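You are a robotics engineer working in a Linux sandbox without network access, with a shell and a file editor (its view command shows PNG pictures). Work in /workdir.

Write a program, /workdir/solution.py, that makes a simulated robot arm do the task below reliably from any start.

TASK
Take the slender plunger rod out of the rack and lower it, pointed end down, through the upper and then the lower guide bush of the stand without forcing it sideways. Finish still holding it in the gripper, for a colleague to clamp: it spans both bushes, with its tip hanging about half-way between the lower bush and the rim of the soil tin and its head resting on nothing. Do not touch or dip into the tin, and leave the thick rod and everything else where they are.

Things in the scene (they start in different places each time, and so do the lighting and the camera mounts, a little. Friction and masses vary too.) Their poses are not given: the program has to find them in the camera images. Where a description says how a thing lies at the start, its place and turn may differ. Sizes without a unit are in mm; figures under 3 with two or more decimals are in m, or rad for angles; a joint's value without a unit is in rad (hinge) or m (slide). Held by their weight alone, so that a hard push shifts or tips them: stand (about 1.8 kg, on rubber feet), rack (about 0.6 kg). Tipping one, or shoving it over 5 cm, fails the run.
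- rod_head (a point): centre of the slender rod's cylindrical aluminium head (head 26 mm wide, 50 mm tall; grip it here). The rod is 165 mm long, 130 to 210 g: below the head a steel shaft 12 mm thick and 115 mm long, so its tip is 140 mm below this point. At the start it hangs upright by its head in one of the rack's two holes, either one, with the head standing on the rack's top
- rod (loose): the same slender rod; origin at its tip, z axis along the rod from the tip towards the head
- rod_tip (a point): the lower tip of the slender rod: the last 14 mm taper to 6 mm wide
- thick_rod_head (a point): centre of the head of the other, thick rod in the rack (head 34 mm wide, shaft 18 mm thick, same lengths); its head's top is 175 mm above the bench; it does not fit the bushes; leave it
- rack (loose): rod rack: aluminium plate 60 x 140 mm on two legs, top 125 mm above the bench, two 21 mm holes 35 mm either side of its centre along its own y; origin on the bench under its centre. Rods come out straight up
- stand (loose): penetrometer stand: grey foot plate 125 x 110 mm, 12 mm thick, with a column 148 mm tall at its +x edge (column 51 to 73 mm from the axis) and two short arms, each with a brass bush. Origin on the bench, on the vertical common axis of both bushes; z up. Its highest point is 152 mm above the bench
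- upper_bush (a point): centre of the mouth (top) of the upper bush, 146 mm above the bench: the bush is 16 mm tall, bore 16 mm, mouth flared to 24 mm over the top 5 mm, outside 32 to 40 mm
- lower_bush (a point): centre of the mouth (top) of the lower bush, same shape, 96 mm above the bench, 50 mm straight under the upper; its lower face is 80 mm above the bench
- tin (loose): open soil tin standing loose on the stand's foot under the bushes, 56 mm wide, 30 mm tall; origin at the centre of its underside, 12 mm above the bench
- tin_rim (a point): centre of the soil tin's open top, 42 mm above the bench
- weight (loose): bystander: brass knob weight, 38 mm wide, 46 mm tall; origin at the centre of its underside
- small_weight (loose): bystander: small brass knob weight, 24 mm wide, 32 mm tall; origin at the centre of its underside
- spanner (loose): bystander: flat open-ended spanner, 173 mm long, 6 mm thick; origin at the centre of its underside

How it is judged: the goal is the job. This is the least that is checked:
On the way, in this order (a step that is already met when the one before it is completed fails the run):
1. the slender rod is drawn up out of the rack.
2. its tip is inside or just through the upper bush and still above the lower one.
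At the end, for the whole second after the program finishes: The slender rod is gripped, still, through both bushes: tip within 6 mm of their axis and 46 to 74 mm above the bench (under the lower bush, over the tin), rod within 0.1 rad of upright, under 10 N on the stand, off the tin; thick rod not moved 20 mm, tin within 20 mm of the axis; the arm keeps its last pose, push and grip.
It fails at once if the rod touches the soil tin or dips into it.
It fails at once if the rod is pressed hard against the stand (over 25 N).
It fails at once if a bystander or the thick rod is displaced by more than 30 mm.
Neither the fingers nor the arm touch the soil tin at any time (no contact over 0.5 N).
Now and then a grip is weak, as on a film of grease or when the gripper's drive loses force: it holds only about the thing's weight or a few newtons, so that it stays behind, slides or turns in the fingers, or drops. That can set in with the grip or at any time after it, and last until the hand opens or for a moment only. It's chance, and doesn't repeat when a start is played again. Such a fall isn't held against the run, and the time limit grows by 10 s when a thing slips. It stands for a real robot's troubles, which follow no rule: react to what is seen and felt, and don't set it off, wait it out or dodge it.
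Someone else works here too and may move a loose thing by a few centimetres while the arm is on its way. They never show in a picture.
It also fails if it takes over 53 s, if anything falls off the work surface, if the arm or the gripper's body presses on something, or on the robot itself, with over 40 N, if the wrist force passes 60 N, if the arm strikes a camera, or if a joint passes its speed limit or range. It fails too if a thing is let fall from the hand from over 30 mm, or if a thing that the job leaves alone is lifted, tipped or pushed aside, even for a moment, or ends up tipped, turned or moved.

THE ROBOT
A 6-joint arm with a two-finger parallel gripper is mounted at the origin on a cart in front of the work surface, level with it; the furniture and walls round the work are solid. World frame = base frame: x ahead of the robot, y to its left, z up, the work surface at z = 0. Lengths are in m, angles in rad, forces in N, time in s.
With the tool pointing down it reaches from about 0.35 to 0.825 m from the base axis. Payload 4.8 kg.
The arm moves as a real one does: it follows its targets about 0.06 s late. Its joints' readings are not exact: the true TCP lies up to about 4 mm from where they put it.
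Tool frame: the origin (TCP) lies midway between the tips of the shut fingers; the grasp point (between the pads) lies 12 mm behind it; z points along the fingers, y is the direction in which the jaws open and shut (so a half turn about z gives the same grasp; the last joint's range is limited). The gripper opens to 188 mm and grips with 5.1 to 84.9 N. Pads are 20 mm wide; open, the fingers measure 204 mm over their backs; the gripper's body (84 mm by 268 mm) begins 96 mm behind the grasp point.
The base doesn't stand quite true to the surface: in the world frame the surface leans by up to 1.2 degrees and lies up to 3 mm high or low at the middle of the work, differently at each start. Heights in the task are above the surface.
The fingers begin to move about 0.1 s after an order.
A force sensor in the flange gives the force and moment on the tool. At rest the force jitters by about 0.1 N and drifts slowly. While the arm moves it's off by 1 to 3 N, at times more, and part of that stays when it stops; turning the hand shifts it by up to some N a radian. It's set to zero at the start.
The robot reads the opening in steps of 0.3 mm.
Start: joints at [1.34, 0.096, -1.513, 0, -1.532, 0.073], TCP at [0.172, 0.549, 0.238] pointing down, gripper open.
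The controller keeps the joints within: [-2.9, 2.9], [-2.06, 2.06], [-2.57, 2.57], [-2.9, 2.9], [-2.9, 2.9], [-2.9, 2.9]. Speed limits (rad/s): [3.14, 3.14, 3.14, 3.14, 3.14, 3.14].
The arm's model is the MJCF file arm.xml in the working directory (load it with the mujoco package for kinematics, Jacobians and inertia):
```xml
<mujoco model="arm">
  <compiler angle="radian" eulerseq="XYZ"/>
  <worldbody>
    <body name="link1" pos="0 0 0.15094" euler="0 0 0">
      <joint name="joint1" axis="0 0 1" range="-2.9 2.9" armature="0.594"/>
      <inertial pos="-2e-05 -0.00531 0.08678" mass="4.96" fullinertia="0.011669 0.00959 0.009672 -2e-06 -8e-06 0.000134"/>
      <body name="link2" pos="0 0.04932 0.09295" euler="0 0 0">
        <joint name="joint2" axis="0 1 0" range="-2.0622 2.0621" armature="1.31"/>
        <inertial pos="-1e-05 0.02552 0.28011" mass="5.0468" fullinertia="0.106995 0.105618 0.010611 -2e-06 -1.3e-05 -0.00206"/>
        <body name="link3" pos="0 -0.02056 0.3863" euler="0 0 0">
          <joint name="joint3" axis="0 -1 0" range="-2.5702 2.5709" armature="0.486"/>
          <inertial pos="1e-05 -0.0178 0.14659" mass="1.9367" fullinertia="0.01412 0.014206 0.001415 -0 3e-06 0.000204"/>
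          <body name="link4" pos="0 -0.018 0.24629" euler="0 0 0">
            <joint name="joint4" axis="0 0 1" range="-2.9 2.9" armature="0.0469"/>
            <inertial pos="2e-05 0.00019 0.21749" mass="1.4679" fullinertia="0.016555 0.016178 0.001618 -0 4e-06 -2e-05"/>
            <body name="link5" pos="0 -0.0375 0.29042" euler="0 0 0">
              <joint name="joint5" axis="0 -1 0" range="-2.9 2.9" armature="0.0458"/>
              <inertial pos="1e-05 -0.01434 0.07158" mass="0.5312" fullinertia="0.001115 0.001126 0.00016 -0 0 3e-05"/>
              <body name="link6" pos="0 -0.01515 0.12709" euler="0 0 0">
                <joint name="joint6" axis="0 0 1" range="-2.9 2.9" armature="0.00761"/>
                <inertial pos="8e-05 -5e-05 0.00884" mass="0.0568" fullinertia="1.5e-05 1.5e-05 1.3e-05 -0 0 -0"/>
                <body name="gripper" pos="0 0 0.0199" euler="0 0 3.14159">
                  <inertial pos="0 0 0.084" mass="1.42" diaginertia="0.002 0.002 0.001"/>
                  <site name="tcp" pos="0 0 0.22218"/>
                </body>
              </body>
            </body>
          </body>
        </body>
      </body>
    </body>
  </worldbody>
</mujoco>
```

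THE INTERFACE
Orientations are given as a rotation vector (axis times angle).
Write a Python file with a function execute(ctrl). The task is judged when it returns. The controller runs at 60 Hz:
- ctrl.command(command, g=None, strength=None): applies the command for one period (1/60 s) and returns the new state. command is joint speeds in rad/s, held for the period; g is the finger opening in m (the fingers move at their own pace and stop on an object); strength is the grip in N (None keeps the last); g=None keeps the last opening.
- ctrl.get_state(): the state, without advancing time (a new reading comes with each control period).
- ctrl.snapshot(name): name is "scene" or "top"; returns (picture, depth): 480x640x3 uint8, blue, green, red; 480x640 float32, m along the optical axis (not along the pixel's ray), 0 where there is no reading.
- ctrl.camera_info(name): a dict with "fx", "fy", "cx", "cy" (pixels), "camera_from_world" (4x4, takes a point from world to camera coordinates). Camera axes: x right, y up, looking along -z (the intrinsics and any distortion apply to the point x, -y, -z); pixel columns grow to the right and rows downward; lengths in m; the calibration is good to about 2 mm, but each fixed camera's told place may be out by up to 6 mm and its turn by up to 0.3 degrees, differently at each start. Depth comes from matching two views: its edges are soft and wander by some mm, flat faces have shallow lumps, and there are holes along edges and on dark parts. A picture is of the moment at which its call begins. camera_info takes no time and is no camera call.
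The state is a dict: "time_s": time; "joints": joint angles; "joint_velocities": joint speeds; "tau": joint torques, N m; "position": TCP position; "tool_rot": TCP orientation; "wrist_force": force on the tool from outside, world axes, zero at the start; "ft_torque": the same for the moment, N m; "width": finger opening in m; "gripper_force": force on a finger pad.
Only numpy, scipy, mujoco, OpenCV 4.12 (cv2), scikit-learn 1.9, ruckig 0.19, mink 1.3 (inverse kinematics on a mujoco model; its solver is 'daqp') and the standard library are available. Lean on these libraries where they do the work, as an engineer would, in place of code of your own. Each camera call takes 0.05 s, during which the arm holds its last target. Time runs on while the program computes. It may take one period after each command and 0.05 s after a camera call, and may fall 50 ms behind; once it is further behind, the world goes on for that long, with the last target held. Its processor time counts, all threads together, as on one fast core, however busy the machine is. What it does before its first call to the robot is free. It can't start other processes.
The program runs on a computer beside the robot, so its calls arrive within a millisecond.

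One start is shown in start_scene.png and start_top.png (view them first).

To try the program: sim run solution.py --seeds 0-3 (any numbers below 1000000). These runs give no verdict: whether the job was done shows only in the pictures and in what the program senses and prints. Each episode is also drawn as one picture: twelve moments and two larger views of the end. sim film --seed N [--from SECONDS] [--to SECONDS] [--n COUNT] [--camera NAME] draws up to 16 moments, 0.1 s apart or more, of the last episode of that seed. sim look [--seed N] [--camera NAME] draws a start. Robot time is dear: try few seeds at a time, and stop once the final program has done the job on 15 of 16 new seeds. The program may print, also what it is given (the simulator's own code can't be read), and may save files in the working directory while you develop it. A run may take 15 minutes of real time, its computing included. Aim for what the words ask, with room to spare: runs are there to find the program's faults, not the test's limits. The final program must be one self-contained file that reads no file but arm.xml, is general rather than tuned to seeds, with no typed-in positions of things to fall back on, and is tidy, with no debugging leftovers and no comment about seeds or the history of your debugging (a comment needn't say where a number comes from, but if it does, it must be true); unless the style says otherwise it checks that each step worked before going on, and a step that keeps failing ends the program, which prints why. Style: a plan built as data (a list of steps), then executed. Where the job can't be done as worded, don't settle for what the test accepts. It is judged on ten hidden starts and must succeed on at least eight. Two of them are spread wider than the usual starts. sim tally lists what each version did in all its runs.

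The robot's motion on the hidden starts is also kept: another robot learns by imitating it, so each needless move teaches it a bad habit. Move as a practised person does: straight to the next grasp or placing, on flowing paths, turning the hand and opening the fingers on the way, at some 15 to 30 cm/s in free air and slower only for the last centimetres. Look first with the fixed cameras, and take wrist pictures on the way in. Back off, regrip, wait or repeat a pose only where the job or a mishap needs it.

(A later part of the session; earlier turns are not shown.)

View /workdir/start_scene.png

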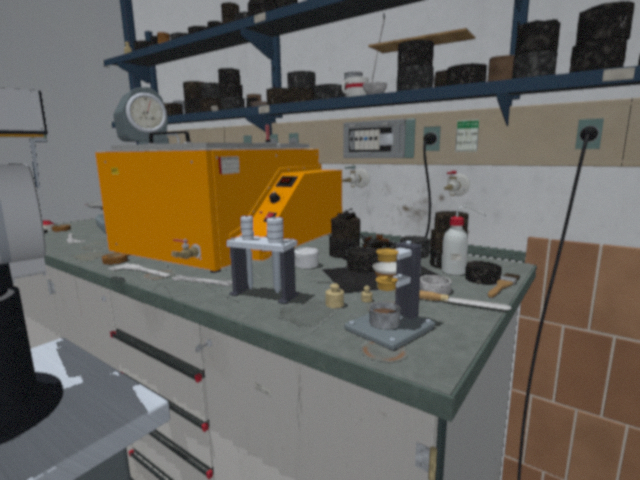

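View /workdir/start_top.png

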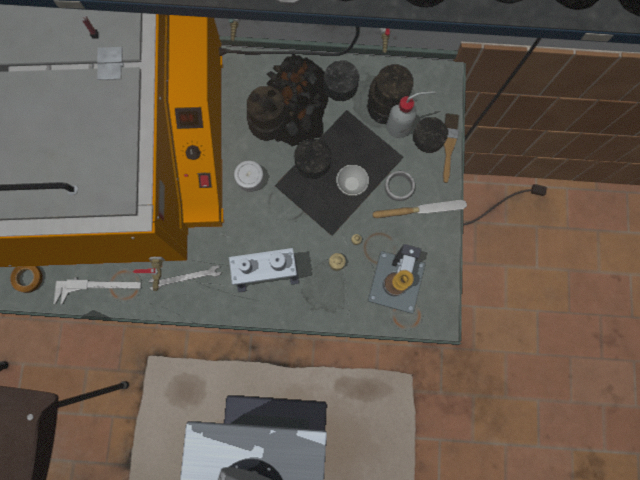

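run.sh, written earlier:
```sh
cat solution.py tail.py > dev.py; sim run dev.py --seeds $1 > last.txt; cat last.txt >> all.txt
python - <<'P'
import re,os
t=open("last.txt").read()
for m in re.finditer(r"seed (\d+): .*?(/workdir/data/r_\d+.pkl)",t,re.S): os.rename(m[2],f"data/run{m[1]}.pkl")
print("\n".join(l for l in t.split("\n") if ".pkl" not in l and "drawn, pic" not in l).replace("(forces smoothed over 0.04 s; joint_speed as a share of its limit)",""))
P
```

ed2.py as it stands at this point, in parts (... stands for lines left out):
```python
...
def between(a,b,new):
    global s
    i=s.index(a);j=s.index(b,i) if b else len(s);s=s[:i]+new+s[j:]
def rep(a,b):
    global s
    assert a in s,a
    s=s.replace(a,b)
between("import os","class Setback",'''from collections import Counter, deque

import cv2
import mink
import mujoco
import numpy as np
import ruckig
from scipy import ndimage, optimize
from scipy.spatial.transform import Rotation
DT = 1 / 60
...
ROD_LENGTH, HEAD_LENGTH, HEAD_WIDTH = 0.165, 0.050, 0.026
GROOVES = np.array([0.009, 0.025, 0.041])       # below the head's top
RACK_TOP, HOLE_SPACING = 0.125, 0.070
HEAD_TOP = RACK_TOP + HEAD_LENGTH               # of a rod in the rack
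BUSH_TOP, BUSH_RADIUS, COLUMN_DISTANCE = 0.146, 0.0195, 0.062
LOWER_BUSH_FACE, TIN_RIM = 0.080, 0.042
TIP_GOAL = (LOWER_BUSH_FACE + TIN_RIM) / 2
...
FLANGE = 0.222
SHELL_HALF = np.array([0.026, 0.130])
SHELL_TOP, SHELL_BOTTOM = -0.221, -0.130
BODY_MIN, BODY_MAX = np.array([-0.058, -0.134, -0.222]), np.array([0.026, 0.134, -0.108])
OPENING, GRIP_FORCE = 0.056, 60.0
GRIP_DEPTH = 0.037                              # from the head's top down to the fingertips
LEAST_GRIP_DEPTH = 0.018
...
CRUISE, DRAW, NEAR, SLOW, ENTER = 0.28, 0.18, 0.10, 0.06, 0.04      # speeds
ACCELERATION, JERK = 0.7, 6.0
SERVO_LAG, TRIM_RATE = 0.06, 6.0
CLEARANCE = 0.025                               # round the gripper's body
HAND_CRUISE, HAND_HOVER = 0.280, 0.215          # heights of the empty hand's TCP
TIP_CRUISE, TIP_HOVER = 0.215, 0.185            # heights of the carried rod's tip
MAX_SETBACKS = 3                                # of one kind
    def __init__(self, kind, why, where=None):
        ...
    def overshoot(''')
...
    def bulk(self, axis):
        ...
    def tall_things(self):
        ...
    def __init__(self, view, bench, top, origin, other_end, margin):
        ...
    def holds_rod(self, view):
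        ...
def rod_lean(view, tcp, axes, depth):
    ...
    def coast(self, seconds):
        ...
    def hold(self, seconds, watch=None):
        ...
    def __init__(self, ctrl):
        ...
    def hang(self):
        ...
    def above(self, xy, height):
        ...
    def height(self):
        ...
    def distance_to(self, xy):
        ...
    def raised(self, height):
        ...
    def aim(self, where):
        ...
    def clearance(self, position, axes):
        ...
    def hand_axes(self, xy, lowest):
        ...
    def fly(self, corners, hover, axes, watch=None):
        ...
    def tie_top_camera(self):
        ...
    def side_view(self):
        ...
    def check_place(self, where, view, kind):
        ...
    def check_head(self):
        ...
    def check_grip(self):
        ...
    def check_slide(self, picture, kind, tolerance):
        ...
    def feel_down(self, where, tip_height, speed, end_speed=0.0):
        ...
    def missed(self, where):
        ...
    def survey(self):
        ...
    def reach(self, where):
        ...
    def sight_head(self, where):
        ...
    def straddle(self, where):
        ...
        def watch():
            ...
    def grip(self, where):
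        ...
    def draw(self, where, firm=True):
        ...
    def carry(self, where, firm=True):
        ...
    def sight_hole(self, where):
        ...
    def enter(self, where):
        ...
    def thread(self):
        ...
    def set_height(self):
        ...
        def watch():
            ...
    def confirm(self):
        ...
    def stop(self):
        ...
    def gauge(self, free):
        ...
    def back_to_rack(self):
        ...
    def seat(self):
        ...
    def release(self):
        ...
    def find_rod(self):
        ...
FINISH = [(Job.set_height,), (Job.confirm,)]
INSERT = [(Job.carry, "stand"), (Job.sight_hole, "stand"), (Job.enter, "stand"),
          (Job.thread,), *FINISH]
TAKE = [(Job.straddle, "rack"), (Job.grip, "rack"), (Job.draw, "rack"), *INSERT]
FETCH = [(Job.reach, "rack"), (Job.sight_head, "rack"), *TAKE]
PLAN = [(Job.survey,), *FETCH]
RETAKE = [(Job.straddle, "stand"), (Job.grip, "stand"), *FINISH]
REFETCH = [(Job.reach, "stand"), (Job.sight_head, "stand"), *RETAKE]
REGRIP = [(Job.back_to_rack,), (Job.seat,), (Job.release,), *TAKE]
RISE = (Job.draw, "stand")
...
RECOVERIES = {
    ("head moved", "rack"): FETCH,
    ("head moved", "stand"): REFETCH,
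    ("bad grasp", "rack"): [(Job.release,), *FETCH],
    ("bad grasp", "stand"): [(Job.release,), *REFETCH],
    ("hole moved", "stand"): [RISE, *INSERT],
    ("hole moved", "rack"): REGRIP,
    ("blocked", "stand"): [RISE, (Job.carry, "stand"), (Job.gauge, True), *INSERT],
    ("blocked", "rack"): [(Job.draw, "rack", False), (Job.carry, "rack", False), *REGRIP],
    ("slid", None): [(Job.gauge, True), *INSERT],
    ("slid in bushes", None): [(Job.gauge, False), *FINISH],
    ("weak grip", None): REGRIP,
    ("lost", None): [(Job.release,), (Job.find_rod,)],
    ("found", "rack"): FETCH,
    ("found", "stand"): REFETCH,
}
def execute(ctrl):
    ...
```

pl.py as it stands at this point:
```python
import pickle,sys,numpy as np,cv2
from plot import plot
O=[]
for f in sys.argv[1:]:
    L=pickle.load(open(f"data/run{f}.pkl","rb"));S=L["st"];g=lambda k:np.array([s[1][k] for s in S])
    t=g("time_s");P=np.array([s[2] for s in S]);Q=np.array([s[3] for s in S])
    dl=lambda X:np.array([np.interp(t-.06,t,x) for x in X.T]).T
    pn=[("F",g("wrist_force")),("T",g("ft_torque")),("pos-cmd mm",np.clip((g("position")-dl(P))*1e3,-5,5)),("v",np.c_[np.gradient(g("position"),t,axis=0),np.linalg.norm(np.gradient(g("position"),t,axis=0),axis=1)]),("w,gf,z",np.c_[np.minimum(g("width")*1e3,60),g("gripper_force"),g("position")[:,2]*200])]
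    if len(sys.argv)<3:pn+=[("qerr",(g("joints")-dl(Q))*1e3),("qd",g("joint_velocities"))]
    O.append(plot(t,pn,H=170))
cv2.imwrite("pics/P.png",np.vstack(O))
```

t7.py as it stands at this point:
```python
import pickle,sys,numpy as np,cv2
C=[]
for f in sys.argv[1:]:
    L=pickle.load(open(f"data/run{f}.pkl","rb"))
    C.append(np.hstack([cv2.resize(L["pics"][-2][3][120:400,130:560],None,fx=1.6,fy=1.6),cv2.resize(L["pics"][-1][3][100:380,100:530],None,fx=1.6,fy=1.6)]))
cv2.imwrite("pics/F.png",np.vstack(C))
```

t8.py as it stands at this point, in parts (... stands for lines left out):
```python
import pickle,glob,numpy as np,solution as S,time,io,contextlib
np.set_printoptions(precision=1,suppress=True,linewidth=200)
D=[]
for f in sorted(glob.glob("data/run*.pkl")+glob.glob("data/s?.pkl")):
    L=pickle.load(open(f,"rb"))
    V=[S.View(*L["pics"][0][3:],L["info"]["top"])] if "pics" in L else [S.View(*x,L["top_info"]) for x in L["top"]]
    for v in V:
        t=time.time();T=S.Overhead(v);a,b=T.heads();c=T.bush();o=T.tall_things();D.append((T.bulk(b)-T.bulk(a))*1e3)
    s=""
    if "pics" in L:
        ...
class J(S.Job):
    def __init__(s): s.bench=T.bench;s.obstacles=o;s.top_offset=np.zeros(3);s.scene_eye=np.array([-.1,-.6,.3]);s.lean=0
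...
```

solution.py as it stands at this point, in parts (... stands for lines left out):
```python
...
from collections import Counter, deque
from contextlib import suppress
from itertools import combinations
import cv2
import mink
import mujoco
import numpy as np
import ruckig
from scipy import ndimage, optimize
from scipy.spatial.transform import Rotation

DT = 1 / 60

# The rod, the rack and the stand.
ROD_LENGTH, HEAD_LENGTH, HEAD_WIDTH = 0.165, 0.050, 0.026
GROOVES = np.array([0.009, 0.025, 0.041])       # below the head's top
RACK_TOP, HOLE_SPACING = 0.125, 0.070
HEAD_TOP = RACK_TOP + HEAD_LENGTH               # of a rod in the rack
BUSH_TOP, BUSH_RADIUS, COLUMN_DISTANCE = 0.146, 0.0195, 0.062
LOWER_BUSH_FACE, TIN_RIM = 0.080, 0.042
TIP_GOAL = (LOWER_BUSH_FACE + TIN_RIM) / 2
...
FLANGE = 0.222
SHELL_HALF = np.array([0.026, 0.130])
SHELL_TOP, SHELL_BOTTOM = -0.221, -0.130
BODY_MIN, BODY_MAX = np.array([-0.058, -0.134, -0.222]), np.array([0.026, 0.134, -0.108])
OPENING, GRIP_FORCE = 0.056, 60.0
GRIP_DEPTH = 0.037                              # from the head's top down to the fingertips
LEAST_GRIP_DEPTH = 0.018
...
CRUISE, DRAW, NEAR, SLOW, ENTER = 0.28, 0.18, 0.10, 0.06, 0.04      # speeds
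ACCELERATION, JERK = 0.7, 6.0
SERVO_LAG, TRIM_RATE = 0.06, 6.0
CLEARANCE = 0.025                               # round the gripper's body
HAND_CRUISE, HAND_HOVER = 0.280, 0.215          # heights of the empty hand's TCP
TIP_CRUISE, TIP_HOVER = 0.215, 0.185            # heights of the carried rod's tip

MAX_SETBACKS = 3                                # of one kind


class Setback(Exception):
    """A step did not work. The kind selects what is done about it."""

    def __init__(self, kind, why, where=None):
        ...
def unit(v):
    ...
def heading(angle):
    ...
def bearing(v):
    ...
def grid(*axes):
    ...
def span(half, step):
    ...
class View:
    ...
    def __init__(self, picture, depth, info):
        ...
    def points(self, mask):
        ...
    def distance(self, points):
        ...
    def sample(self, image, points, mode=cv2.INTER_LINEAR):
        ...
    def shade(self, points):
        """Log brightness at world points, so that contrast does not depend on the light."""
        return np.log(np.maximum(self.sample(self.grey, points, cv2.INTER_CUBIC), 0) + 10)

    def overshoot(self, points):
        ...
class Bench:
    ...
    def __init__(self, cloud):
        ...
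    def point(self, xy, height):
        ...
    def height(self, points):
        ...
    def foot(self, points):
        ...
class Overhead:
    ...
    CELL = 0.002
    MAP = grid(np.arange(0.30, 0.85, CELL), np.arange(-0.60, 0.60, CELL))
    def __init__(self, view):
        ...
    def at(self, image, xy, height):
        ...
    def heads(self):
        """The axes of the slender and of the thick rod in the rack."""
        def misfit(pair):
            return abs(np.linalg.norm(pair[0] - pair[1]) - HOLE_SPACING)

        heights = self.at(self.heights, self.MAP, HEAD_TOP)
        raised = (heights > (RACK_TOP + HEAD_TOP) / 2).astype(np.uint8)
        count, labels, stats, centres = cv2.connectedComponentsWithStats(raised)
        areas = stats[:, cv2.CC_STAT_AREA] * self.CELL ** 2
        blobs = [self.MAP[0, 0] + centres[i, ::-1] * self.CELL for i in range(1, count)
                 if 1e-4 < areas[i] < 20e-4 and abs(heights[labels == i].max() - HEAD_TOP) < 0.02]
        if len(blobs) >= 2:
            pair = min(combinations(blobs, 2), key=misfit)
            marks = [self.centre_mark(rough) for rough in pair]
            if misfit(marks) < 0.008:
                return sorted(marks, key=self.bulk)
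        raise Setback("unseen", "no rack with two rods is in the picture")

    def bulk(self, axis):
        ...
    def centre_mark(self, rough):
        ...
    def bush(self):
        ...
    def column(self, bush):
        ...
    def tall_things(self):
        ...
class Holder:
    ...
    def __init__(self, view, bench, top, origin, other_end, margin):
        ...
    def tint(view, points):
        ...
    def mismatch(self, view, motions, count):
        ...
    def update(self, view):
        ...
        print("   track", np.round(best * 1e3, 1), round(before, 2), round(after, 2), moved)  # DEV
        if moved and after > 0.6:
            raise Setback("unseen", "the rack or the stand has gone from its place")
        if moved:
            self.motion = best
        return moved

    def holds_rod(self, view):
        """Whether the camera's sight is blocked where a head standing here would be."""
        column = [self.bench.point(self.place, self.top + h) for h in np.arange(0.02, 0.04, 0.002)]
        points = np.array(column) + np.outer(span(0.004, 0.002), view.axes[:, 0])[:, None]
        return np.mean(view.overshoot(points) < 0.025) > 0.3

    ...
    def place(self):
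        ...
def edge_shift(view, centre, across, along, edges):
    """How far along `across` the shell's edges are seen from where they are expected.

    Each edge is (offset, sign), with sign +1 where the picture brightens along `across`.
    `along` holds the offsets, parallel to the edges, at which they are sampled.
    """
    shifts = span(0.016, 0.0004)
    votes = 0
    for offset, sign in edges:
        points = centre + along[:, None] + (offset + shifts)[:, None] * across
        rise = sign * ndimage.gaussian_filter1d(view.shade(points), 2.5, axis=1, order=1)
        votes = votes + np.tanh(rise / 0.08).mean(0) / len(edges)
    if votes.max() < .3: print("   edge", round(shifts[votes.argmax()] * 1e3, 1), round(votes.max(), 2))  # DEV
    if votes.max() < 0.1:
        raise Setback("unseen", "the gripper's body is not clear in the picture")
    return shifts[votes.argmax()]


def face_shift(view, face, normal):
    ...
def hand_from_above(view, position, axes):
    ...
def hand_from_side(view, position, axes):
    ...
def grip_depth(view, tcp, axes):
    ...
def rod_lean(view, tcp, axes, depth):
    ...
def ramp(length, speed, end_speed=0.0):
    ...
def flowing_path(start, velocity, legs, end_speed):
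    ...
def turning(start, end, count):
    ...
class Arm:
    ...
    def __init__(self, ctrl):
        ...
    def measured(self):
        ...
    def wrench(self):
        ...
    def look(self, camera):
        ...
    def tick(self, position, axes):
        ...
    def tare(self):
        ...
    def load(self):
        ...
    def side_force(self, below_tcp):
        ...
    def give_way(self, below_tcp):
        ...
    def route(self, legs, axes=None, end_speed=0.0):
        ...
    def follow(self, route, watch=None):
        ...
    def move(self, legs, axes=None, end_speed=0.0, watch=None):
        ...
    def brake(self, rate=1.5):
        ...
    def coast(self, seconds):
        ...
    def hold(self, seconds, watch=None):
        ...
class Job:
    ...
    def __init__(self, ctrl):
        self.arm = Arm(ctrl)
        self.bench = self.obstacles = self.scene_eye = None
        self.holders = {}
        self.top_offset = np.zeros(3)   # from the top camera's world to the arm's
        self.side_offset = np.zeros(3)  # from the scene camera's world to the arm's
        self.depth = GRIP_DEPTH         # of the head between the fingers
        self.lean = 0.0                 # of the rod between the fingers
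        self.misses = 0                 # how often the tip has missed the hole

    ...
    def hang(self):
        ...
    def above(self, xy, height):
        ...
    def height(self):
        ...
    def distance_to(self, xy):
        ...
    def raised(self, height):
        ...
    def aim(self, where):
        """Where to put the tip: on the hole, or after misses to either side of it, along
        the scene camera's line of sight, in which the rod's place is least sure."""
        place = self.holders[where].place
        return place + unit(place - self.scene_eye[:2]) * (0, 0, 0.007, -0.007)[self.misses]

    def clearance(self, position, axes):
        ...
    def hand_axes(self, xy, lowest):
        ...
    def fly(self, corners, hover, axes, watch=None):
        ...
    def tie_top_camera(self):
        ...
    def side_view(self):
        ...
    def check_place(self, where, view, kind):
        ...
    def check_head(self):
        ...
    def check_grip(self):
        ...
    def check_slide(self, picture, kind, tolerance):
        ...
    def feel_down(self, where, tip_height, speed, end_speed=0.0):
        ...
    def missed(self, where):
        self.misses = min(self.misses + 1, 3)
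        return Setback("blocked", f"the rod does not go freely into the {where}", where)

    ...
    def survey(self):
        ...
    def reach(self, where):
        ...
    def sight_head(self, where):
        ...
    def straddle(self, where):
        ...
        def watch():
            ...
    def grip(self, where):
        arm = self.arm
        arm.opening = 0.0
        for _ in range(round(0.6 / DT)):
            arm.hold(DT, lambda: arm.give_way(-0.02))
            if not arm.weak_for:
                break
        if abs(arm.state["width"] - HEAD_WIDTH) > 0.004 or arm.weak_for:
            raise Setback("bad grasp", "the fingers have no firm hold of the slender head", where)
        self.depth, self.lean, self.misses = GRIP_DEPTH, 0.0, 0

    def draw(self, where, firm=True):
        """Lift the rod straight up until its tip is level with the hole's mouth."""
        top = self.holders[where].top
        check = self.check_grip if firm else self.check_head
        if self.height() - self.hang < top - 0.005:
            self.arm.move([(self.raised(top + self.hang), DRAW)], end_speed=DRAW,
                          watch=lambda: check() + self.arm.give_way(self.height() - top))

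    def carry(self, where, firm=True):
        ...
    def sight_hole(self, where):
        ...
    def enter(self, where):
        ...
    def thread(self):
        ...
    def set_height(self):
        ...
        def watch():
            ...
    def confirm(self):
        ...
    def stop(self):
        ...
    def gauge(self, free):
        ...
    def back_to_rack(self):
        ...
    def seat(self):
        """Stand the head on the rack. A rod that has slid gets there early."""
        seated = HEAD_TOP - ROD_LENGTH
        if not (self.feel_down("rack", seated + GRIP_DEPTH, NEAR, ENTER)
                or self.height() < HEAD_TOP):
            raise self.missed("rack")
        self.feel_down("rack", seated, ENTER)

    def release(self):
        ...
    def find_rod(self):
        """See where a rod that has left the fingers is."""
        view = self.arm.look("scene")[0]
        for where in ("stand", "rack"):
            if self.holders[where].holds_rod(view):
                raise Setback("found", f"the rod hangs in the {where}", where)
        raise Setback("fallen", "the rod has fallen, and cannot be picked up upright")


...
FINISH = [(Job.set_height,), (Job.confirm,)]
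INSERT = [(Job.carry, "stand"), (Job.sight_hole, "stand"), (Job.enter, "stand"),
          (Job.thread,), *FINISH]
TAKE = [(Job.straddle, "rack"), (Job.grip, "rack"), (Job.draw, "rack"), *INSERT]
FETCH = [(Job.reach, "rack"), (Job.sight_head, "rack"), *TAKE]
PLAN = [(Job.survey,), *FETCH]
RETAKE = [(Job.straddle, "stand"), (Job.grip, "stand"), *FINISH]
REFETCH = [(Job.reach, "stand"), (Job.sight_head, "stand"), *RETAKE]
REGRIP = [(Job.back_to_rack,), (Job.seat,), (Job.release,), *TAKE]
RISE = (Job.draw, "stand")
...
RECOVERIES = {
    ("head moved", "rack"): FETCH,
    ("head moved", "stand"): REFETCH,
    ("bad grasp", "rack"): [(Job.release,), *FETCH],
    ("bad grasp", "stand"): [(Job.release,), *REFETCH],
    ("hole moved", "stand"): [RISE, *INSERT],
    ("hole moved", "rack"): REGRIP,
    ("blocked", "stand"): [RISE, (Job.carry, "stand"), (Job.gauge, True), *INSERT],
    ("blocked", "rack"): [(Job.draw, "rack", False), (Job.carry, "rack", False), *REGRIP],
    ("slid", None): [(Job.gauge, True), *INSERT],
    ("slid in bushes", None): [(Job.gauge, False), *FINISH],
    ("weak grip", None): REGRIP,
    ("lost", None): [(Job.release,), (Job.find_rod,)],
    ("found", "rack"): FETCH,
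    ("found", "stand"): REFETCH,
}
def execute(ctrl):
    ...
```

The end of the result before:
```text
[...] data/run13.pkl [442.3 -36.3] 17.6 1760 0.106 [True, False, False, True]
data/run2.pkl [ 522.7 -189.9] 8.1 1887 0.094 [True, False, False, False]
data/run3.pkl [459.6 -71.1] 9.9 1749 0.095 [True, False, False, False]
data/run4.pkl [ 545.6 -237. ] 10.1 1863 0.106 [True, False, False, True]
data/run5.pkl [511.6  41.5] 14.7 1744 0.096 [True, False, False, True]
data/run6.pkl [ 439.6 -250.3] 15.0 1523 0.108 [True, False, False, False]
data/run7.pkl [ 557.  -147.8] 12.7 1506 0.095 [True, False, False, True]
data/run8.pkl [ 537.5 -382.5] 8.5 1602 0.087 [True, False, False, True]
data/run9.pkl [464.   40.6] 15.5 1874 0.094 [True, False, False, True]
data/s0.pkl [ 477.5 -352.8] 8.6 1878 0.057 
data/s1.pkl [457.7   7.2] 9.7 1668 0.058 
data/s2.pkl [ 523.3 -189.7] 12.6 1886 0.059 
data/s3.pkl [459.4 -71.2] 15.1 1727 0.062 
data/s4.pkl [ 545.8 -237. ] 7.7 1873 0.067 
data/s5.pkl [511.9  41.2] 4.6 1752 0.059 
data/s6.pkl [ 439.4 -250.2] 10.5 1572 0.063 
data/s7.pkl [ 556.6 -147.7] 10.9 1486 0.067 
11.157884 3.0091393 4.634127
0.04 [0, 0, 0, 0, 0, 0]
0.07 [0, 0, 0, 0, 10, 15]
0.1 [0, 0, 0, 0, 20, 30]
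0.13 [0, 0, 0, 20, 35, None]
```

```bash
cd /workdir; cat > ed3.py <<'E'
exec(open("ed2.py").read().split('between("import os"')[0])
rep('''            if misfit(marks) < 0.008:
                return sorted(marks, key=self.bulk)
''','''            slender, thick = sorted(marks, key=self.bulk)
            if misfit(marks) < 0.008 and self.bulk(thick) - self.bulk(slender) > 0.003:
                return slender, thick
''')
rep("no rack with two rods is in the picture","no rack with a slender and a thick rod is in the picture")
between("    def holds_rod","    @property\n    def place",'''    def may_hold_rod(self, view):
        """Whether a head is seen standing on the hole, or something hides that spot."""
        column = [self.bench.point(self.place, self.top + h) for h in np.arange(0.02, 0.04, 0.002)]
        points = np.array(column) + np.outer(span(0.014, 0.002), view.axes[:, 0])[:, None]
        return np.mean(view.overshoot(points) < 0.02) > 0.2

''')
between('        view = self.arm.look("scene")[0]\n        for where',"        raise Setback(\"fallen\"",'''        where = min(self.holders, key=lambda name: self.distance_to(self.holders[name].place))
        if self.holders[where].may_hold_rod(self.arm.look("scene")[0]):
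            raise Setback("found", f"the rod seems to hang in the {where}", where)
''')
rep('''        if abs(arm.state["width"] - HEAD_WIDTH) > 0.004 or arm.weak_for:
            raise Setback("bad grasp", "the fingers have no firm hold of the slender head", where)
        self.depth, self.lean, self.misses = GRIP_DEPTH, 0.0, 0
''','''        if abs(arm.state["width"] - HEAD_WIDTH) > 0.004:
            raise Setback("bad grasp", "the fingers have not closed on the slender head", where)
        self.depth, self.lean, self.misses = GRIP_DEPTH, 0.0, Counter()
        self.check_grip()
''')
rep("self.misses = 0                 # how often the tip has missed the hole","self.misses = Counter()         # how often the tip has missed each hole")
rep("        return place + unit(place - self.scene_eye[:2]) * (0, 0, 0.007, -0.007)[self.misses]","        return place + unit(place - self.scene_eye[:2]) * SEARCH[self.misses[where] % len(SEARCH)]")
rep("self.misses = min(self.misses + 1, 3)","self.misses[where] += 1")
rep("MAX_SETBACKS = 3 ","SEARCH = (0.0, 0.0, 0.008, -0.008)              # aim beside the hole, by number of misses\nMAX_SETBACKS = 3 ")
rep('''        if not (self.feel_down("rack", seated + GRIP_DEPTH, NEAR, ENTER)
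                or self.height() < HEAD_TOP):''','''        if not self.feel_down("rack", seated + GRIP_DEPTH, NEAR, ENTER):''')
rep('''            self.arm.move([(self.raised(top + self.hang), DRAW)], end_speed=DRAW,
''','''            self.arm.move([(self.raised(self.height() + 0.004), ENTER),
                           (self.raised(top + self.hang), DRAW)], end_speed=DRAW,
''')
rep("if self.height() - self.hang < top - 0.005:","if self.height() - self.hang < top - 0.008:")
open("solution.py","w").write(s)
E
python ed3.py; sed -i 's/holds_rod/may_hold_rod/' t8.py; python t8.py | head -14
cat > inj.py <<'E'

def _wrap(name,before):
    f=getattr(Job,name)
    def g(self,*a,**k):
        if not hasattr(self,"_"+name): setattr(self,"_"+name,1);before(self)
        return f(self,*a,**k)
    g.__name__=name;setattr(Job,name,g)
    for l in (PLAN,*RECOVERIES.values()): l[:]=[(g,*x[1:]) if x[0] is f else x for x in l]
def _later(job,k,fn):
    tick=job.arm.tick;n=[0]
    def t(p,a):
        n[0]+=1;fn(n[0]-k);tick(p,a)
    job.arm.tick=t
def weak(k):
    def go(job):
        cmd=job.arm.ctrl.command;n=[0]
        def c(x,g=None,strength=None):
            n[0]+=1
            if n[0]>k and g: n[0]=-1e9
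            return cmd(x,g=g,strength=5.1 if n[0]>k else strength)
        job.arm.ctrl.command=c
    return go
def blip(k,m,w=.0275):
    def go(job):
        def fn(i):
            if i==0: job.arm.opening=w;print("   test blip",job.arm.state["time_s"])
            if i==m and job.arm.opening==w: job.arm.opening=0.
        _later(job,k,fn)
    return go
def fake_move(job):
    job.holders["rack"].motion=np.array([.025,-.02,.1]);job.holders["stand"].motion=np.array([-.03,.015,-.1])
def bias(d):
    def go(job):
        aim=job.aim
        job.aim=lambda w:aim(w)+(w=="stand")*d*unit(job.holders[w].place-job.scene_eye[:2])
    return go
def turn(job):
    c=job.clearance
    job.clearance=lambda p,a:0 if job._t and abs(bearing(a[:,1])-bearing(p[:2]-job.scene_eye[:2])+np.pi/2-.55)>.1 else c(p,a)
    h=job.hand_axes;job._t=0
    def H(*a):
        job._t=1;r=h(*a);job._t=0;return r
    job.hand_axes=H
E
t(){ (cat inj.py; echo "$2") > d1.py; echo "=== $2"; bash run.sh $1 d1.py | grep -v -e "^1 run" -e printed -e '^$'; }
t 14 '_wrap("reach",lambda j:(fake_move(j),turn(j)));_wrap("draw",weak(25))'
t 15 '_wrap("draw",blip(15,25));_wrap("carry",weak(50))'
t 16 '_wrap("carry",bias(.013))'
t 17 '_wrap("carry",blip(60,2));_wrap("thread",blip(15,2))'
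```

```text
data/run0.pkl [ 476.8 -352.9] 9.0 1871 0.157 [True, False, False, False]
data/run1.pkl [457.6   7.4] 11.0 1649 0.1 [True, False, False, False]
data/run10.pkl [ 586.6 -316.5] 13.5 1647 0.108 [True, False, False, True]
data/run11.pkl [ 501.1 -229.8] 15.3 2014 0.105 [True, False, False, True]
data/run12.pkl [494.9  10.1] 8.3 1716 0.098 [True, False, False, True]
data/run13.pkl [442.3 -36.3] 17.6 1760 0.102 [True, False, False, True]
data/run2.pkl [ 522.7 -189.9] 8.1 1887 0.096 [True, False, True, False]
data/run3.pkl [459.6 -71.1] 9.9 1749 0.102 [True, False, False, False]
data/run4.pkl [ 545.6 -237. ] 10.1 1863 0.096 [True, False, False, False]
data/run5.pkl [511.6  41.5] 14.7 1744 0.1 [True, False, False, True]
data/run6.pkl [ 439.6 -250.3] 15.0 1523 0.098 [True, False, False, False]
data/run7.pkl [ 557.  -147.8] 12.7 1506 0.1 [True, False, False, True]
data/run8.pkl [ 537.5 -382.5] 8.5 1602 0.105 [True, False, False, True]
data/run9.pkl [464.   40.6] 15.5 1874 0.098 [True, False, False, False]
=== _wrap("reach",lambda j:(fake_move(j),turn(j)));_wrap("draw",weak(25))
seed 14: ran (17.29 s, 0.12 s of it while the program computed)
  peaks : {'wrist_N': 4.54, 'joint_speed': 0.19}
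    0.1 s, survey: no rack with a slender and a thick rod is in the picture.
       rod [551.   8.] thick [520.  71.] bush [ 557. -362.]
       offset [ 1.4 -5.6 -0.3]
       track [0. 1. 0.] 0.77 0.19 True
    3.6 s, sight_head: the rack has been moved.
       offset [ 1.5 -5.9 -0.3]
       track [0. 1. 0.] 0.24 0.24 False
    6.2 s, draw: the gripper has lost its force.
       edge 4.0 0.19
       offset [ 0.7 -5.6 -0.8]
       depth 36.0
       track [ 1. -0. -0.] 0.82 0.13 True
    12.2 s, sight_hole: the stand has been moved.
       edge 4.0 0.27
       offset [ 0.7 -5.9 -0.6]
       depth 35.5
       track [ 0. -0. -0.] 0.15 0.15 False
       track [ 0. -0. 20.] 0.43 0.42 False
       depth 36.5
       track [-1. -1. 20.] 0.44 0.43 False
       depth 36.5
    The rod hangs in both bushes, its tip 61 mm above the bench, with 0.5 N sideways.
=== _wrap("draw",blip(15,25));_wrap("carry",weak(50))
seed 15: ran (23.11 s, 0.07 s of it while the program computed)
  peaks : {'wrist_N': 8.28, 'joint_speed': 0.2}
       rod [ 534. -258.] thick [ 553. -326.] bush [446. -58.]
       offset [ 0.1 -1.7 -1.9]
       track [0. 0. 0.] 0.13 0.13 False
       test blip 5.7083
    6.0 s, draw: the gripper has lost its force.
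    6.3 s, seat: the rod has slipped out of the fingers.
    6.7 s, find_rod: the rod seems to hang in the rack.
       offset [ 0.1 -1.8 -1.9]
       track [-1.  0. 20.] 0.14 0.14 False
    10.6 s, carry: the gripper has lost its force.
       offset [ 0.8 -3.2 -2.4]
       track [-1.  0.  0.] 0.2 0.2 False
       offset [-0.  -1.6 -3.3]
       depth 35.0
       track [0. 0. 0.] 0.13 0.13 False
       track [-1. -1. 40.] 0.22 0.22 False
       depth 35.5
       track [  0.   1. -20.] 0.26 0.25 False
       depth 34.5
    The rod hangs in both bushes, its tip 60 mm above the bench, with 0.0 N sideways.
=== _wrap("carry",bias(.013))
seed 16: ran (20.98 s, 0.13 s of it while the program computed)
  peaks : {'wrist_N': 8.12, 'joint_speed': 0.2}
       rod [535.   9.] thick [496.  67.] bush [ 545. -306.]
       offset [1.7 4.  4.8]
       track [0. 1. 0.] 0.3 0.3 False
       offset [2.2 5.5 2.3]
       depth 39.0
       track [ 0. -1. 20.] 0.19 0.18 False
    8.4 s, enter: the rod does not go freely into the stand.
       gauge [0.039  0.039  0.039  0.0395] [ 0.002 -0.006 -0.009 -0.015]
       offset [2.3 5.5 2.1]
       depth 39.0
       track [-1. -1. 20.] 0.18 0.18 False
    11.4 s, enter: the rod does not go freely into the stand.
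       gauge [0.039  0.039  0.0395 0.039 ] [ 0.054  0.014 -0.019 -0.001]
       offset [2.1 5.9 2.8]
       depth 39.0
       track [  1.   1. -20.] 0.2 0.2 False
    14.3 s, enter: the rod does not go freely into the stand.
       gauge [0.039 0.039 0.039 0.039] [-0.012 -0.021 -0.016 -0.021]
       offset [1.7 5.7 3.2]
       depth 39.0
       track [ 0. -1. 20.] 0.19 0.19 False
       track [-1. -1. 20.] 0.2 0.19 False
       depth 39.5
       track [-1. -1. 20.] 0.22 0.21 False
       depth 39.5
    The rod hangs in both bushes, its tip 61 mm above the bench, with 0.1 N sideways.
=== _wrap("carry",blip(60,2));_wrap("thread",blip(15,2))
seed 17: ran (11.9 s, 0.08 s of it while the program computed)
  peaks : {'wrist_N': 4.13, 'joint_speed': 0.21}
       rod [511. -97.] thick [524. -28.] bush [ 452. -351.]
       offset [ 4.6 -1.9  3.6]
       track [ -1.   0. -20.] 0.17 0.17 False
       test blip 6.8333
       edge 4.0 0.04
       depth 35.0
       track [  1.   1. -20.] 0.13 0.13 False
       test blip 9.15
       track [0. 0. 0.] 0.27 0.27 False
       depth 34.0
       track [0. 0. 0.] 0.29 0.29 False
       depth 34.0
    The rod hangs in both bushes, its tip 61 mm above the bench, with 0.2 N sideways.
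```

```bash
cd /workdir; cat > t9.py <<'E'
import pickle,glob,numpy as np,solution as S,cv2,io,contextlib
np.set_printoptions(precision=2,suppress=True,linewidth=200)
L=pickle.load(open("data/run14.pkl","rb"))
for p in L["pics"][:2]:
    T=S.Overhead(S.View(*p[3:],L["info"]["top"]));h=T.at(T.heights,T.MAP,.175)
    n,l,st,ce=cv2.connectedComponentsWithStats((h>.15).astype(np.uint8))
    print([(st[i,4]*4,(T.MAP[0,0]+ce[i,::-1]*.002)*1e3,h[l==i].max().round(3)) for i in range(1,n) if st[i,4]<600],T.bulk(np.array([.551,.008])),T.bulk(np.array([.52,.071])))
C=[]
for f,k in((17,2),(0,1),(6,1),(10,1),(14,4),(14,5),(8,1),(5,2)):
    L=pickle.load(open(f"data/run{f}.pkl","rb"));tag,n,s,im,dep=[p for p in L["pics"] if p[1]=="top"][k]
    v=S.View(im,dep,L["info"][n]);R=S.Rotation.from_rotvec(s["tool_rot"]).as_matrix()
    C.append(np.clip(v.sample(v.colour,s["position"]-.221*R[:,2]+S.grid(S.span(.07,.0005),S.span(.16,.0005))@R.T[:2],cv2.INTER_CUBIC),0,255).astype(np.uint8))
cv2.imwrite("pics/F.png",np.vstack([np.hstack(C[i:i+2]) for i in range(0,8,2)]))
E
python t9.py; python pl.py 15 16
```

View /workdir/pics/F.png

View /workdir/pics/P.png

```text
[(np.int32(708), array([517.41,  63.39]), np.float32(0.176)), (np.int32(588), array([548.91,   9.2 ]), np.float32(0.173))] 0.15207474 0.15180947
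[(np.int32(748), array([517.22,  65.52]), np.float32(0.174)), (np.int32(512), array([548.06,   8.2 ]), np.float32(0.173))] 0.14925444 0.1537297
```

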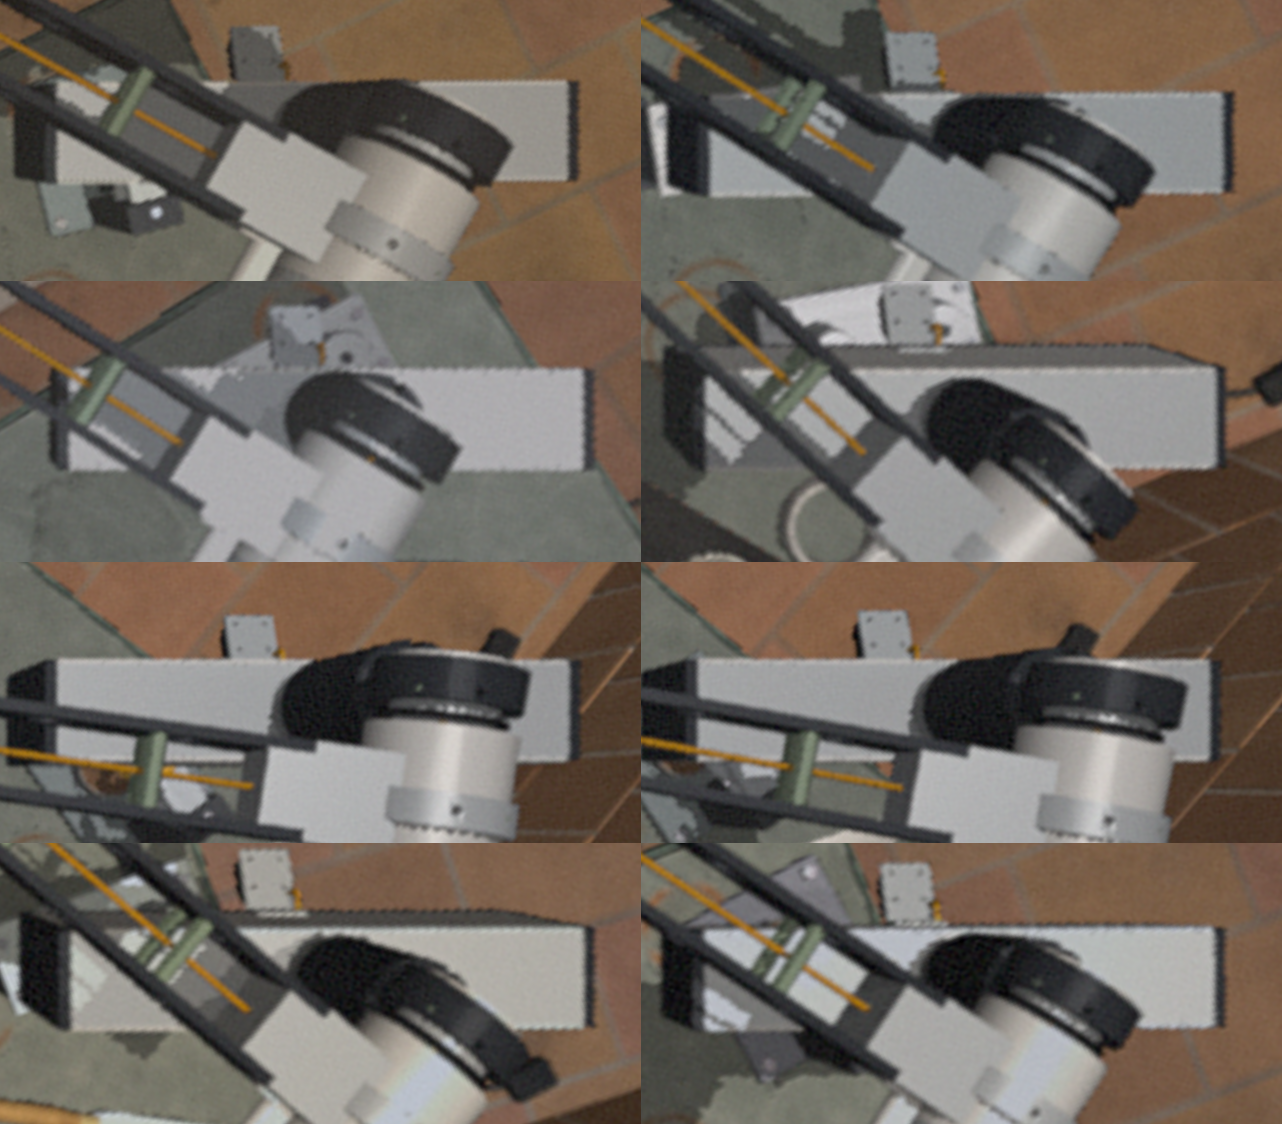

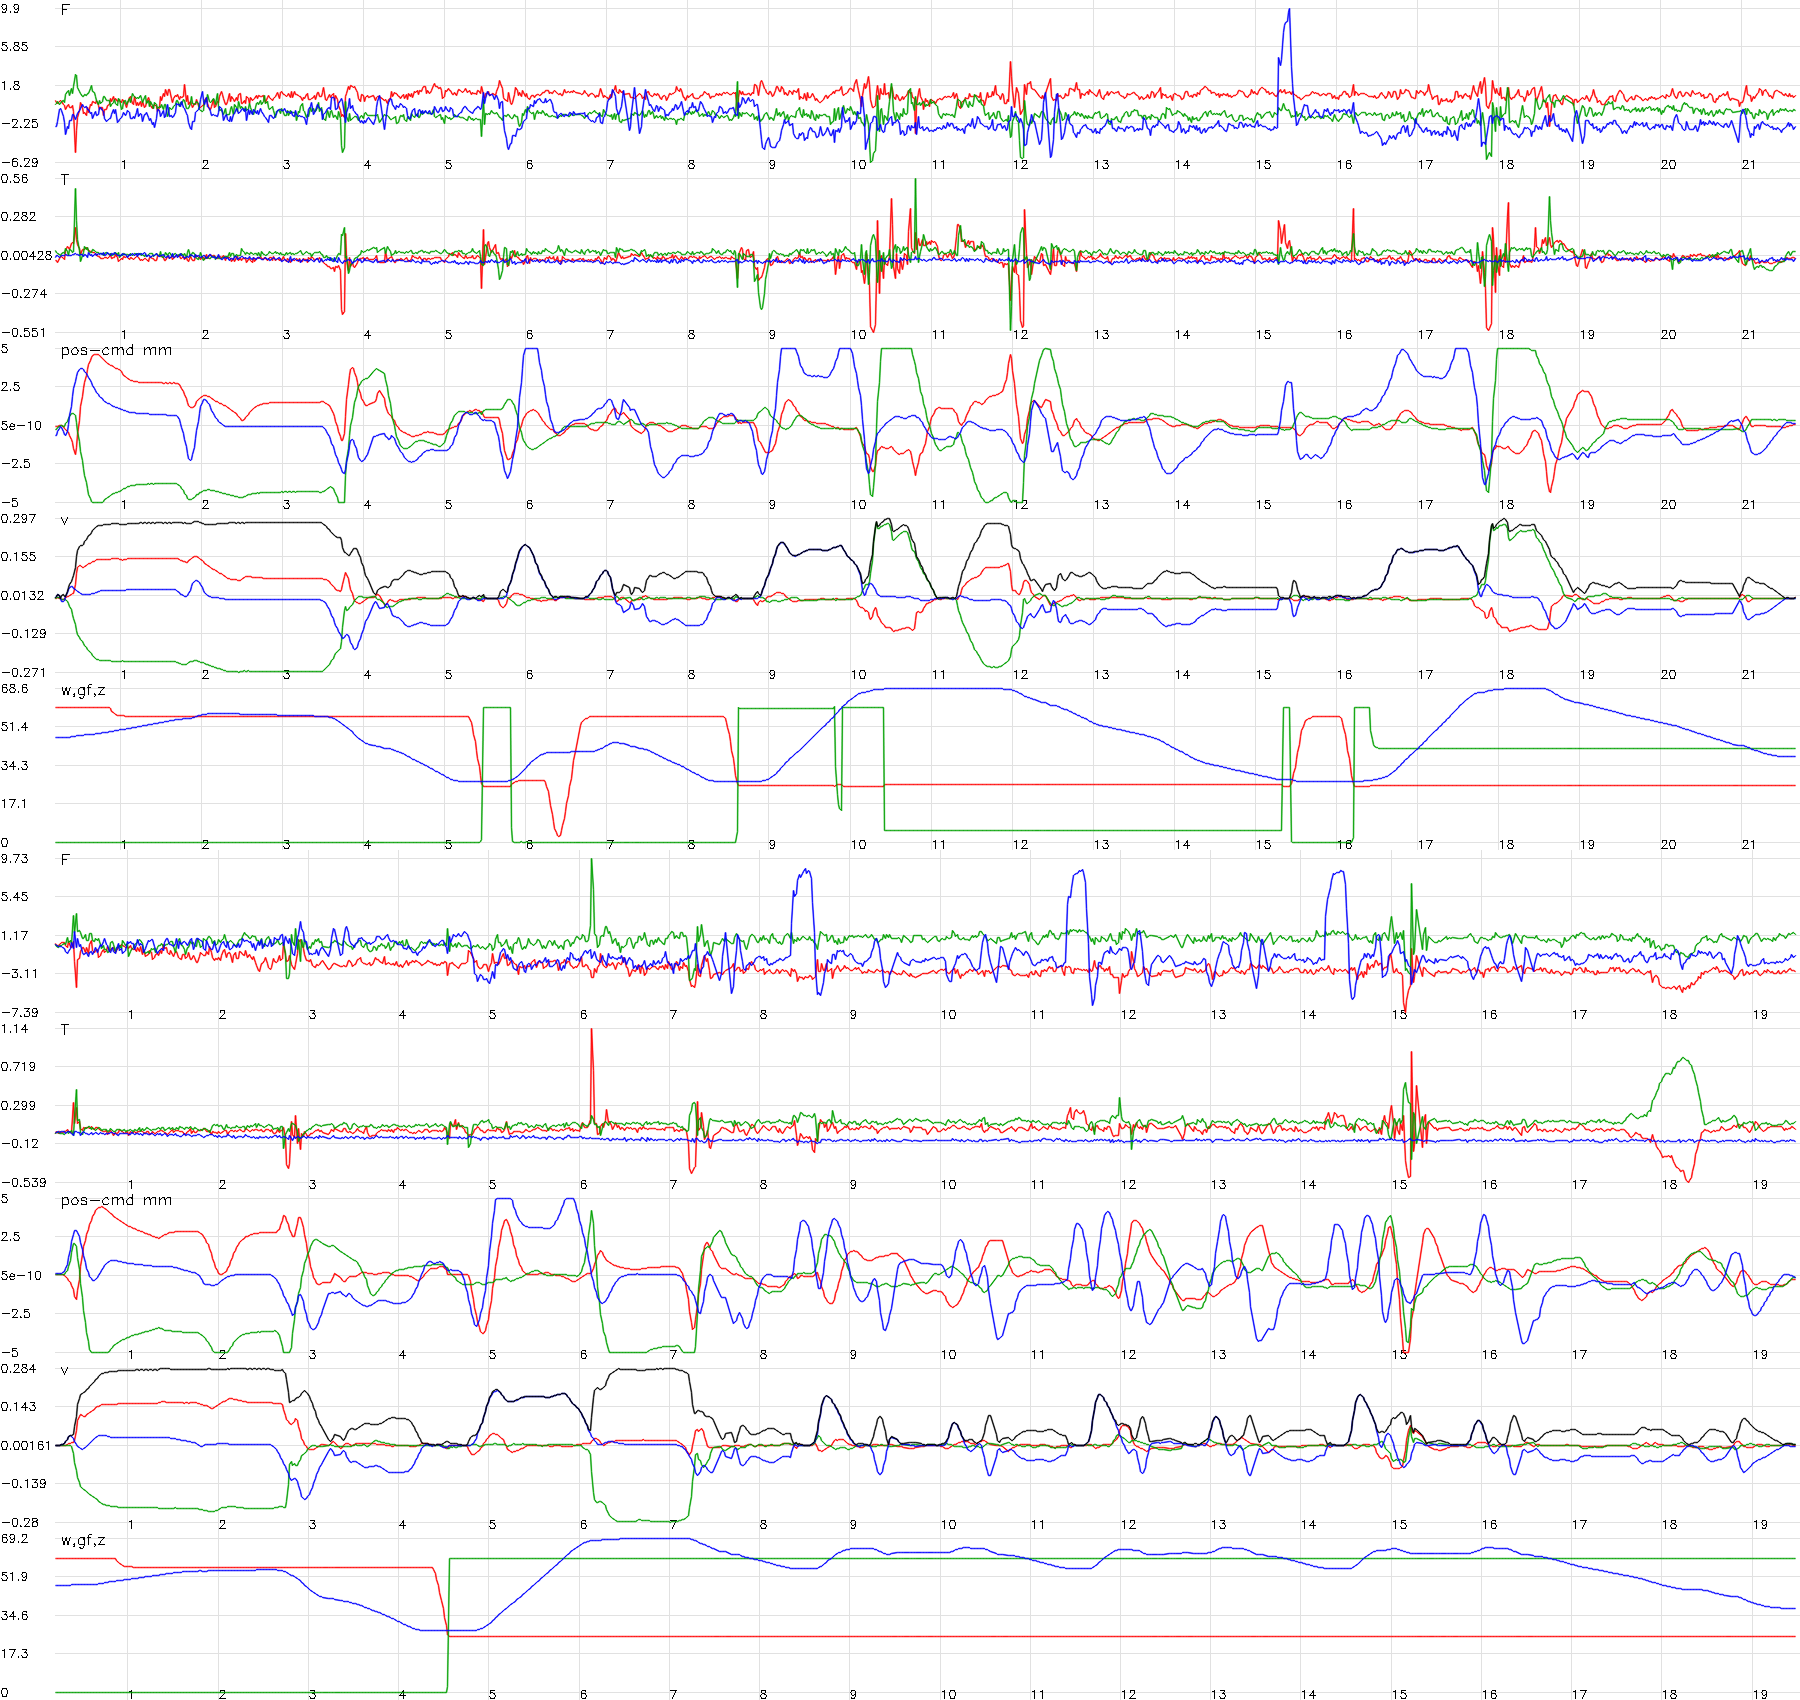

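```bash
cd /workdir; cat > ed4.py <<'E'
exec(open("ed2.py").read().split('between("import os"')[0])
between("            slender, thick = sorted","    def bush(",'''            slender, thick = sorted(marks, key=self.thickness)
            if misfit(marks) < 0.008 and self.thickness(slender) < 0 < self.thickness(thick):
                return slender, thick
        raise Setback("unseen", "no rack with a slender and a thick rod is in the picture")

    def centre_mark(self, rough):
        """The middle of a head's top: a dot darker than the whole ring round it."""
        offsets = grid(span(0.024, 0.0005), span(0.024, 0.0005))
        grey = cv2.GaussianBlur(self.at(self.view.grey, rough + offsets, HEAD_TOP), (0, 0), 2)
        ring = cv2.circle(np.zeros((33, 33), np.uint8), (16, 16), 16, 1)
        contrast = (cv2.erode(grey, ring) - grey) * (np.linalg.norm(offsets, axis=-1) < 0.014)
        dot = cv2.GaussianBlur(grey, (0, 0), 4) - cv2.GaussianBlur(grey, (0, 0), 8)
        return rough + offsets.reshape(-1, 2)[(dot * (contrast > contrast.max() / 2)).argmin()]

    def thickness(self, axis):
        """Positive if a head's bright top ends at the thick radius, negative at the slender."""
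        rays = heading(bearing(self.view.eye[:2] - axis) + np.radians(span(70, 10)))
        radii = np.array([HEAD_WIDTH, THICK_HEAD_WIDTH])[:, None] / 2 + [-0.002, 0.002]
        points = self.bench.point(axis + rays[:, None] * radii.reshape(-1, 1), HEAD_TOP)
        slender, thick = -np.diff(self.view.shade(points).mean(0))[::2]
        return thick - slender

''')
rep("ROD_LENGTH, HEAD_LENGTH, HEAD_WIDTH = 0.165, 0.050, 0.026","ROD_LENGTH, HEAD_LENGTH, HEAD_WIDTH, THICK_HEAD_WIDTH = 0.165, 0.050, 0.026, 0.034")
rep('''        """Log brightness at world points, so that contrast does not depend on the light."""
        return np.log(np.maximum(self.sample(self.grey, points, cv2.INTER_CUBIC), 0) + 10)''','''        """Log brightness at world points, in blue, in which bare metal stands out best."""
        blue = self.sample(self.colour, points, cv2.INTER_CUBIC)[..., 0]
        return np.log(np.maximum(blue, 0) + 10)''')
rep("np.tanh(rise / 0.08).mean(0) / len(edges)","np.tanh(np.maximum(rise, 0) / 0.08).mean(0) / len(edges)")
between("    if votes.max() < .3","        raise Setback",'''    global VOTE; VOTE = min(VOTE, votes.max() - np.median(votes))  # DEV
    if votes.max() - np.median(votes) < 0.08:
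''')
rep("DT = 1 / 60\n","DT = 1 / 60\nVOTE = 1  # DEV\n")
open("solution.py","w").write(s)
E
python ed4.py; cat > t8.py <<'E'
import pickle,glob,numpy as np,solution as S,time,io,contextlib
np.set_printoptions(precision=1,suppress=True,linewidth=220)
for f in sorted(glob.glob("data/run*.pkl")+glob.glob("data/s?.pkl")):
    L=pickle.load(open(f,"rb"))
    V=[S.View(*L["pics"][0][3:],L["info"]["top"])] if "pics" in L else [S.View(*x,L["top_info"]) for x in L["top"]]
    o=[]
    for v in V:
        T=S.Overhead(v)
        try:a,b=T.heads();o+=[a*1e3,round(np.linalg.norm(a-b)*1e3,1),"%.2f %.2f"%(T.thickness(a),T.thickness(b))]
        except S.Setback as e:o.append(e)
    for tag,n,s,im,dep in L.get("pics",[])[2:][:7]:
        v=S.View(im,dep,L["info"][n]);R=S.Rotation.from_rotvec(s["tool_rot"]).as_matrix();p=s["position"];S.VOTE=1
        try:
            if n=="top":o+=["|",(p-S.hand_from_above(v,p,R))*1e3,"%.2f"%S.VOTE]
            else:
                t=S.hand_from_side(v,p,R)
                if .02<s["width"]<.03:o+=["| d%.1f"%(S.grip_depth(v,t,R)*1e3),"%.2f"%S.VOTE]
        except S.Setback as e:o.append("| FAIL "+n)
    print(f[5:-4],*o)
E
python t8.py
```

```text
run0 [ 476.8 -352.9] 70.2 -0.80 0.53 | [-2.6  1.  -1.8] 0.29 | [-4.   1.6  0.4] 0.25
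run1 [457.6   7.4] 70.6 -0.91 0.15 | [ 2.6 -5.   4.1] 0.42 | [ 2.7 -4.1  3.5] 0.42
run10 [ 586.6 -316.5] 69.8 -0.66 0.49 | [0.1 0.8 3.7] 0.29 | d38.0 0.34 | d37.5 0.43 | d37.5 0.44 | [-1.7  0.   3.8] 0.33
run11 [ 501.1 -229.8] 70.4 -0.78 0.50 | [6.1 2.2 1.8] 0.27 | d36.5 0.62 | d36.5 0.52 | d36.5 0.52 | [6.4 1.6 0.9] 0.43
run12 [494.9  10.1] 69.7 -1.08 0.55 | [ 1.2 -2.3 -1.9] 0.36 | d35.0 0.77 | d35.0 0.63 | d35.0 0.62 | [ 3.9 -4.3 -1.4] 0.41
run13 [442.3 -36.3] 70.1 -0.85 0.48 | [-2.5 -0.9 -4.2] 0.38 | d36.0 0.78 | d36.5 0.68 | d36.5 0.67 | [-1.5 -1.5 -5. ] 0.31
run14 [551.4   7.7] 70.2 -0.70 0.47 | [ 1.3 -6.  -0.3] 0.50 | [ 1.5 -5.9 -0.3] 0.50 | [ 0.7 -5.6 -0.8] 0.31 | d36.0 0.66
run15 [ 534.4 -258.4] 70.4 -0.83 0.59 | [ 0.1 -1.7 -1.9] 0.34 | [ 1.  -3.5 -1.9] 0.36 | [ 0.8 -3.2 -2.4] 0.43 | d31.0 0.79
run16 [535.3   8.6] 70.1 -0.97 0.65 | [1.7 4.  4.8] 0.42 | [2.2 5.5 2.3] 0.38 | d38.5 0.73 | d38.5 0.72 | d38.5 0.74 | d38.5 0.73
run17 [510.8 -97. ] 70.0 -0.84 0.48 | [ 4.6 -1.9  3.6] 0.39 | [ 5.7 -1.7  1.2] 0.18 | d35.0 0.78 | d34.0 0.71 | d34.0 0.71 | d34.0 0.71
run2 [ 522.7 -189.9] 70.0 -0.93 0.60 | [-3.9  0.8 -3.2] 0.32 | [-4.2  0.7 -3.2] 0.43
run3 [459.6 -71.1] 71.2 -1.00 0.64 | [-1.6  4.6  1.8] 0.45 | [-1.9  4.9 -0.6] 0.41
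run4 [ 545.6 -237. ] 70.1 -0.89 0.60 | [5.1 0.  5.4] 0.37 | d35.0 0.63 | d35.5 0.48 | d35.0 0.48 | [ 4.5 -0.4  4.8] 0.45
run5 [511.6  41.5] 69.8 -1.04 0.66 | [-0.6  1.   5.9] 0.38 | d37.0 0.45 | d37.0 0.43 | d37.0 0.42 | [1.4 1.7 6.1] 0.38
run6 [ 439.6 -250.3] 70.6 -0.93 0.51 | [-0.3  2.7 -1.2] 0.23 | d41.5 0.51 | d41.5 0.45 | d41.5 0.45 | [-0.3  1.4  0.7] 0.35
run7 [ 557.  -147.8] 69.6 -1.14 0.64 | [ 1.9 -1.1 -3.5] 0.47 | d36.0 0.52 | d35.0 0.48 | d35.5 0.48 | [ 1.5 -1.9 -3.7] 0.36
run8 [ 537.5 -382.5] 69.6 -0.88 0.61 | [ 1.3  3.8 -1.4] 0.39 | d37.5 0.51 | d37.5 0.43 | d37.5 0.43 | [ 0.4  3.1 -3.4] 0.37
run9 [464.   40.6] 70.0 -0.93 0.54 | [-8.1 -1.8  2.5] 0.46 | d37.5 0.74 | d37.5 0.64 | d37.5 0.64 | [-6.3 -0.7  0.5] 0.33
s0 [ 477.1 -352.9] 70.1 -0.82 0.55 [ 477.4 -352.9] 70.2 -0.80 0.53 [ 477.5 -352.8] 70.1 -0.78 0.54
s1 [457.8   7.5] 70.5 -0.92 0.17 [457.   7.] 69.9 -0.95 0.23 [457.7   7.2] 70.3 -0.93 0.22
s2 [ 522.9 -190.1] 69.8 -0.87 0.58 [ 522.8 -189.7] 70.1 -0.95 0.59 [ 523.3 -189.7] 69.8 -0.86 0.59
s3 [459.7 -71.2] 71.5 -0.99 0.57 [459.7 -70.8] 70.7 -1.03 0.62 [459.4 -71.2] 71.2 -0.97 0.64
s4 [ 545. -237.] 70.4 -0.92 0.60 [ 545.3 -237.2] 69.9 -0.88 0.58 [ 545.8 -237. ] 70.4 -0.84 0.61
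s5 [511.7  41.3] 69.9 -1.08 0.64 [511.2  41.5] 69.9 -1.11 0.65 [511.9  41.2] 70.0 -1.08 0.65
s6 [ 439.3 -250.7] 70.7 -0.94 0.52 [ 439.2 -250.3] 70.8 -0.93 0.52 [ 439.4 -250.2] 70.7 -0.94 0.51
s7 [ 556.7 -147.6] 69.4 -1.18 0.63 [ 556.3 -147.8] 69.7 -1.15 0.64 [ 556.6 -147.7] 69.5 -1.18 0.63
```

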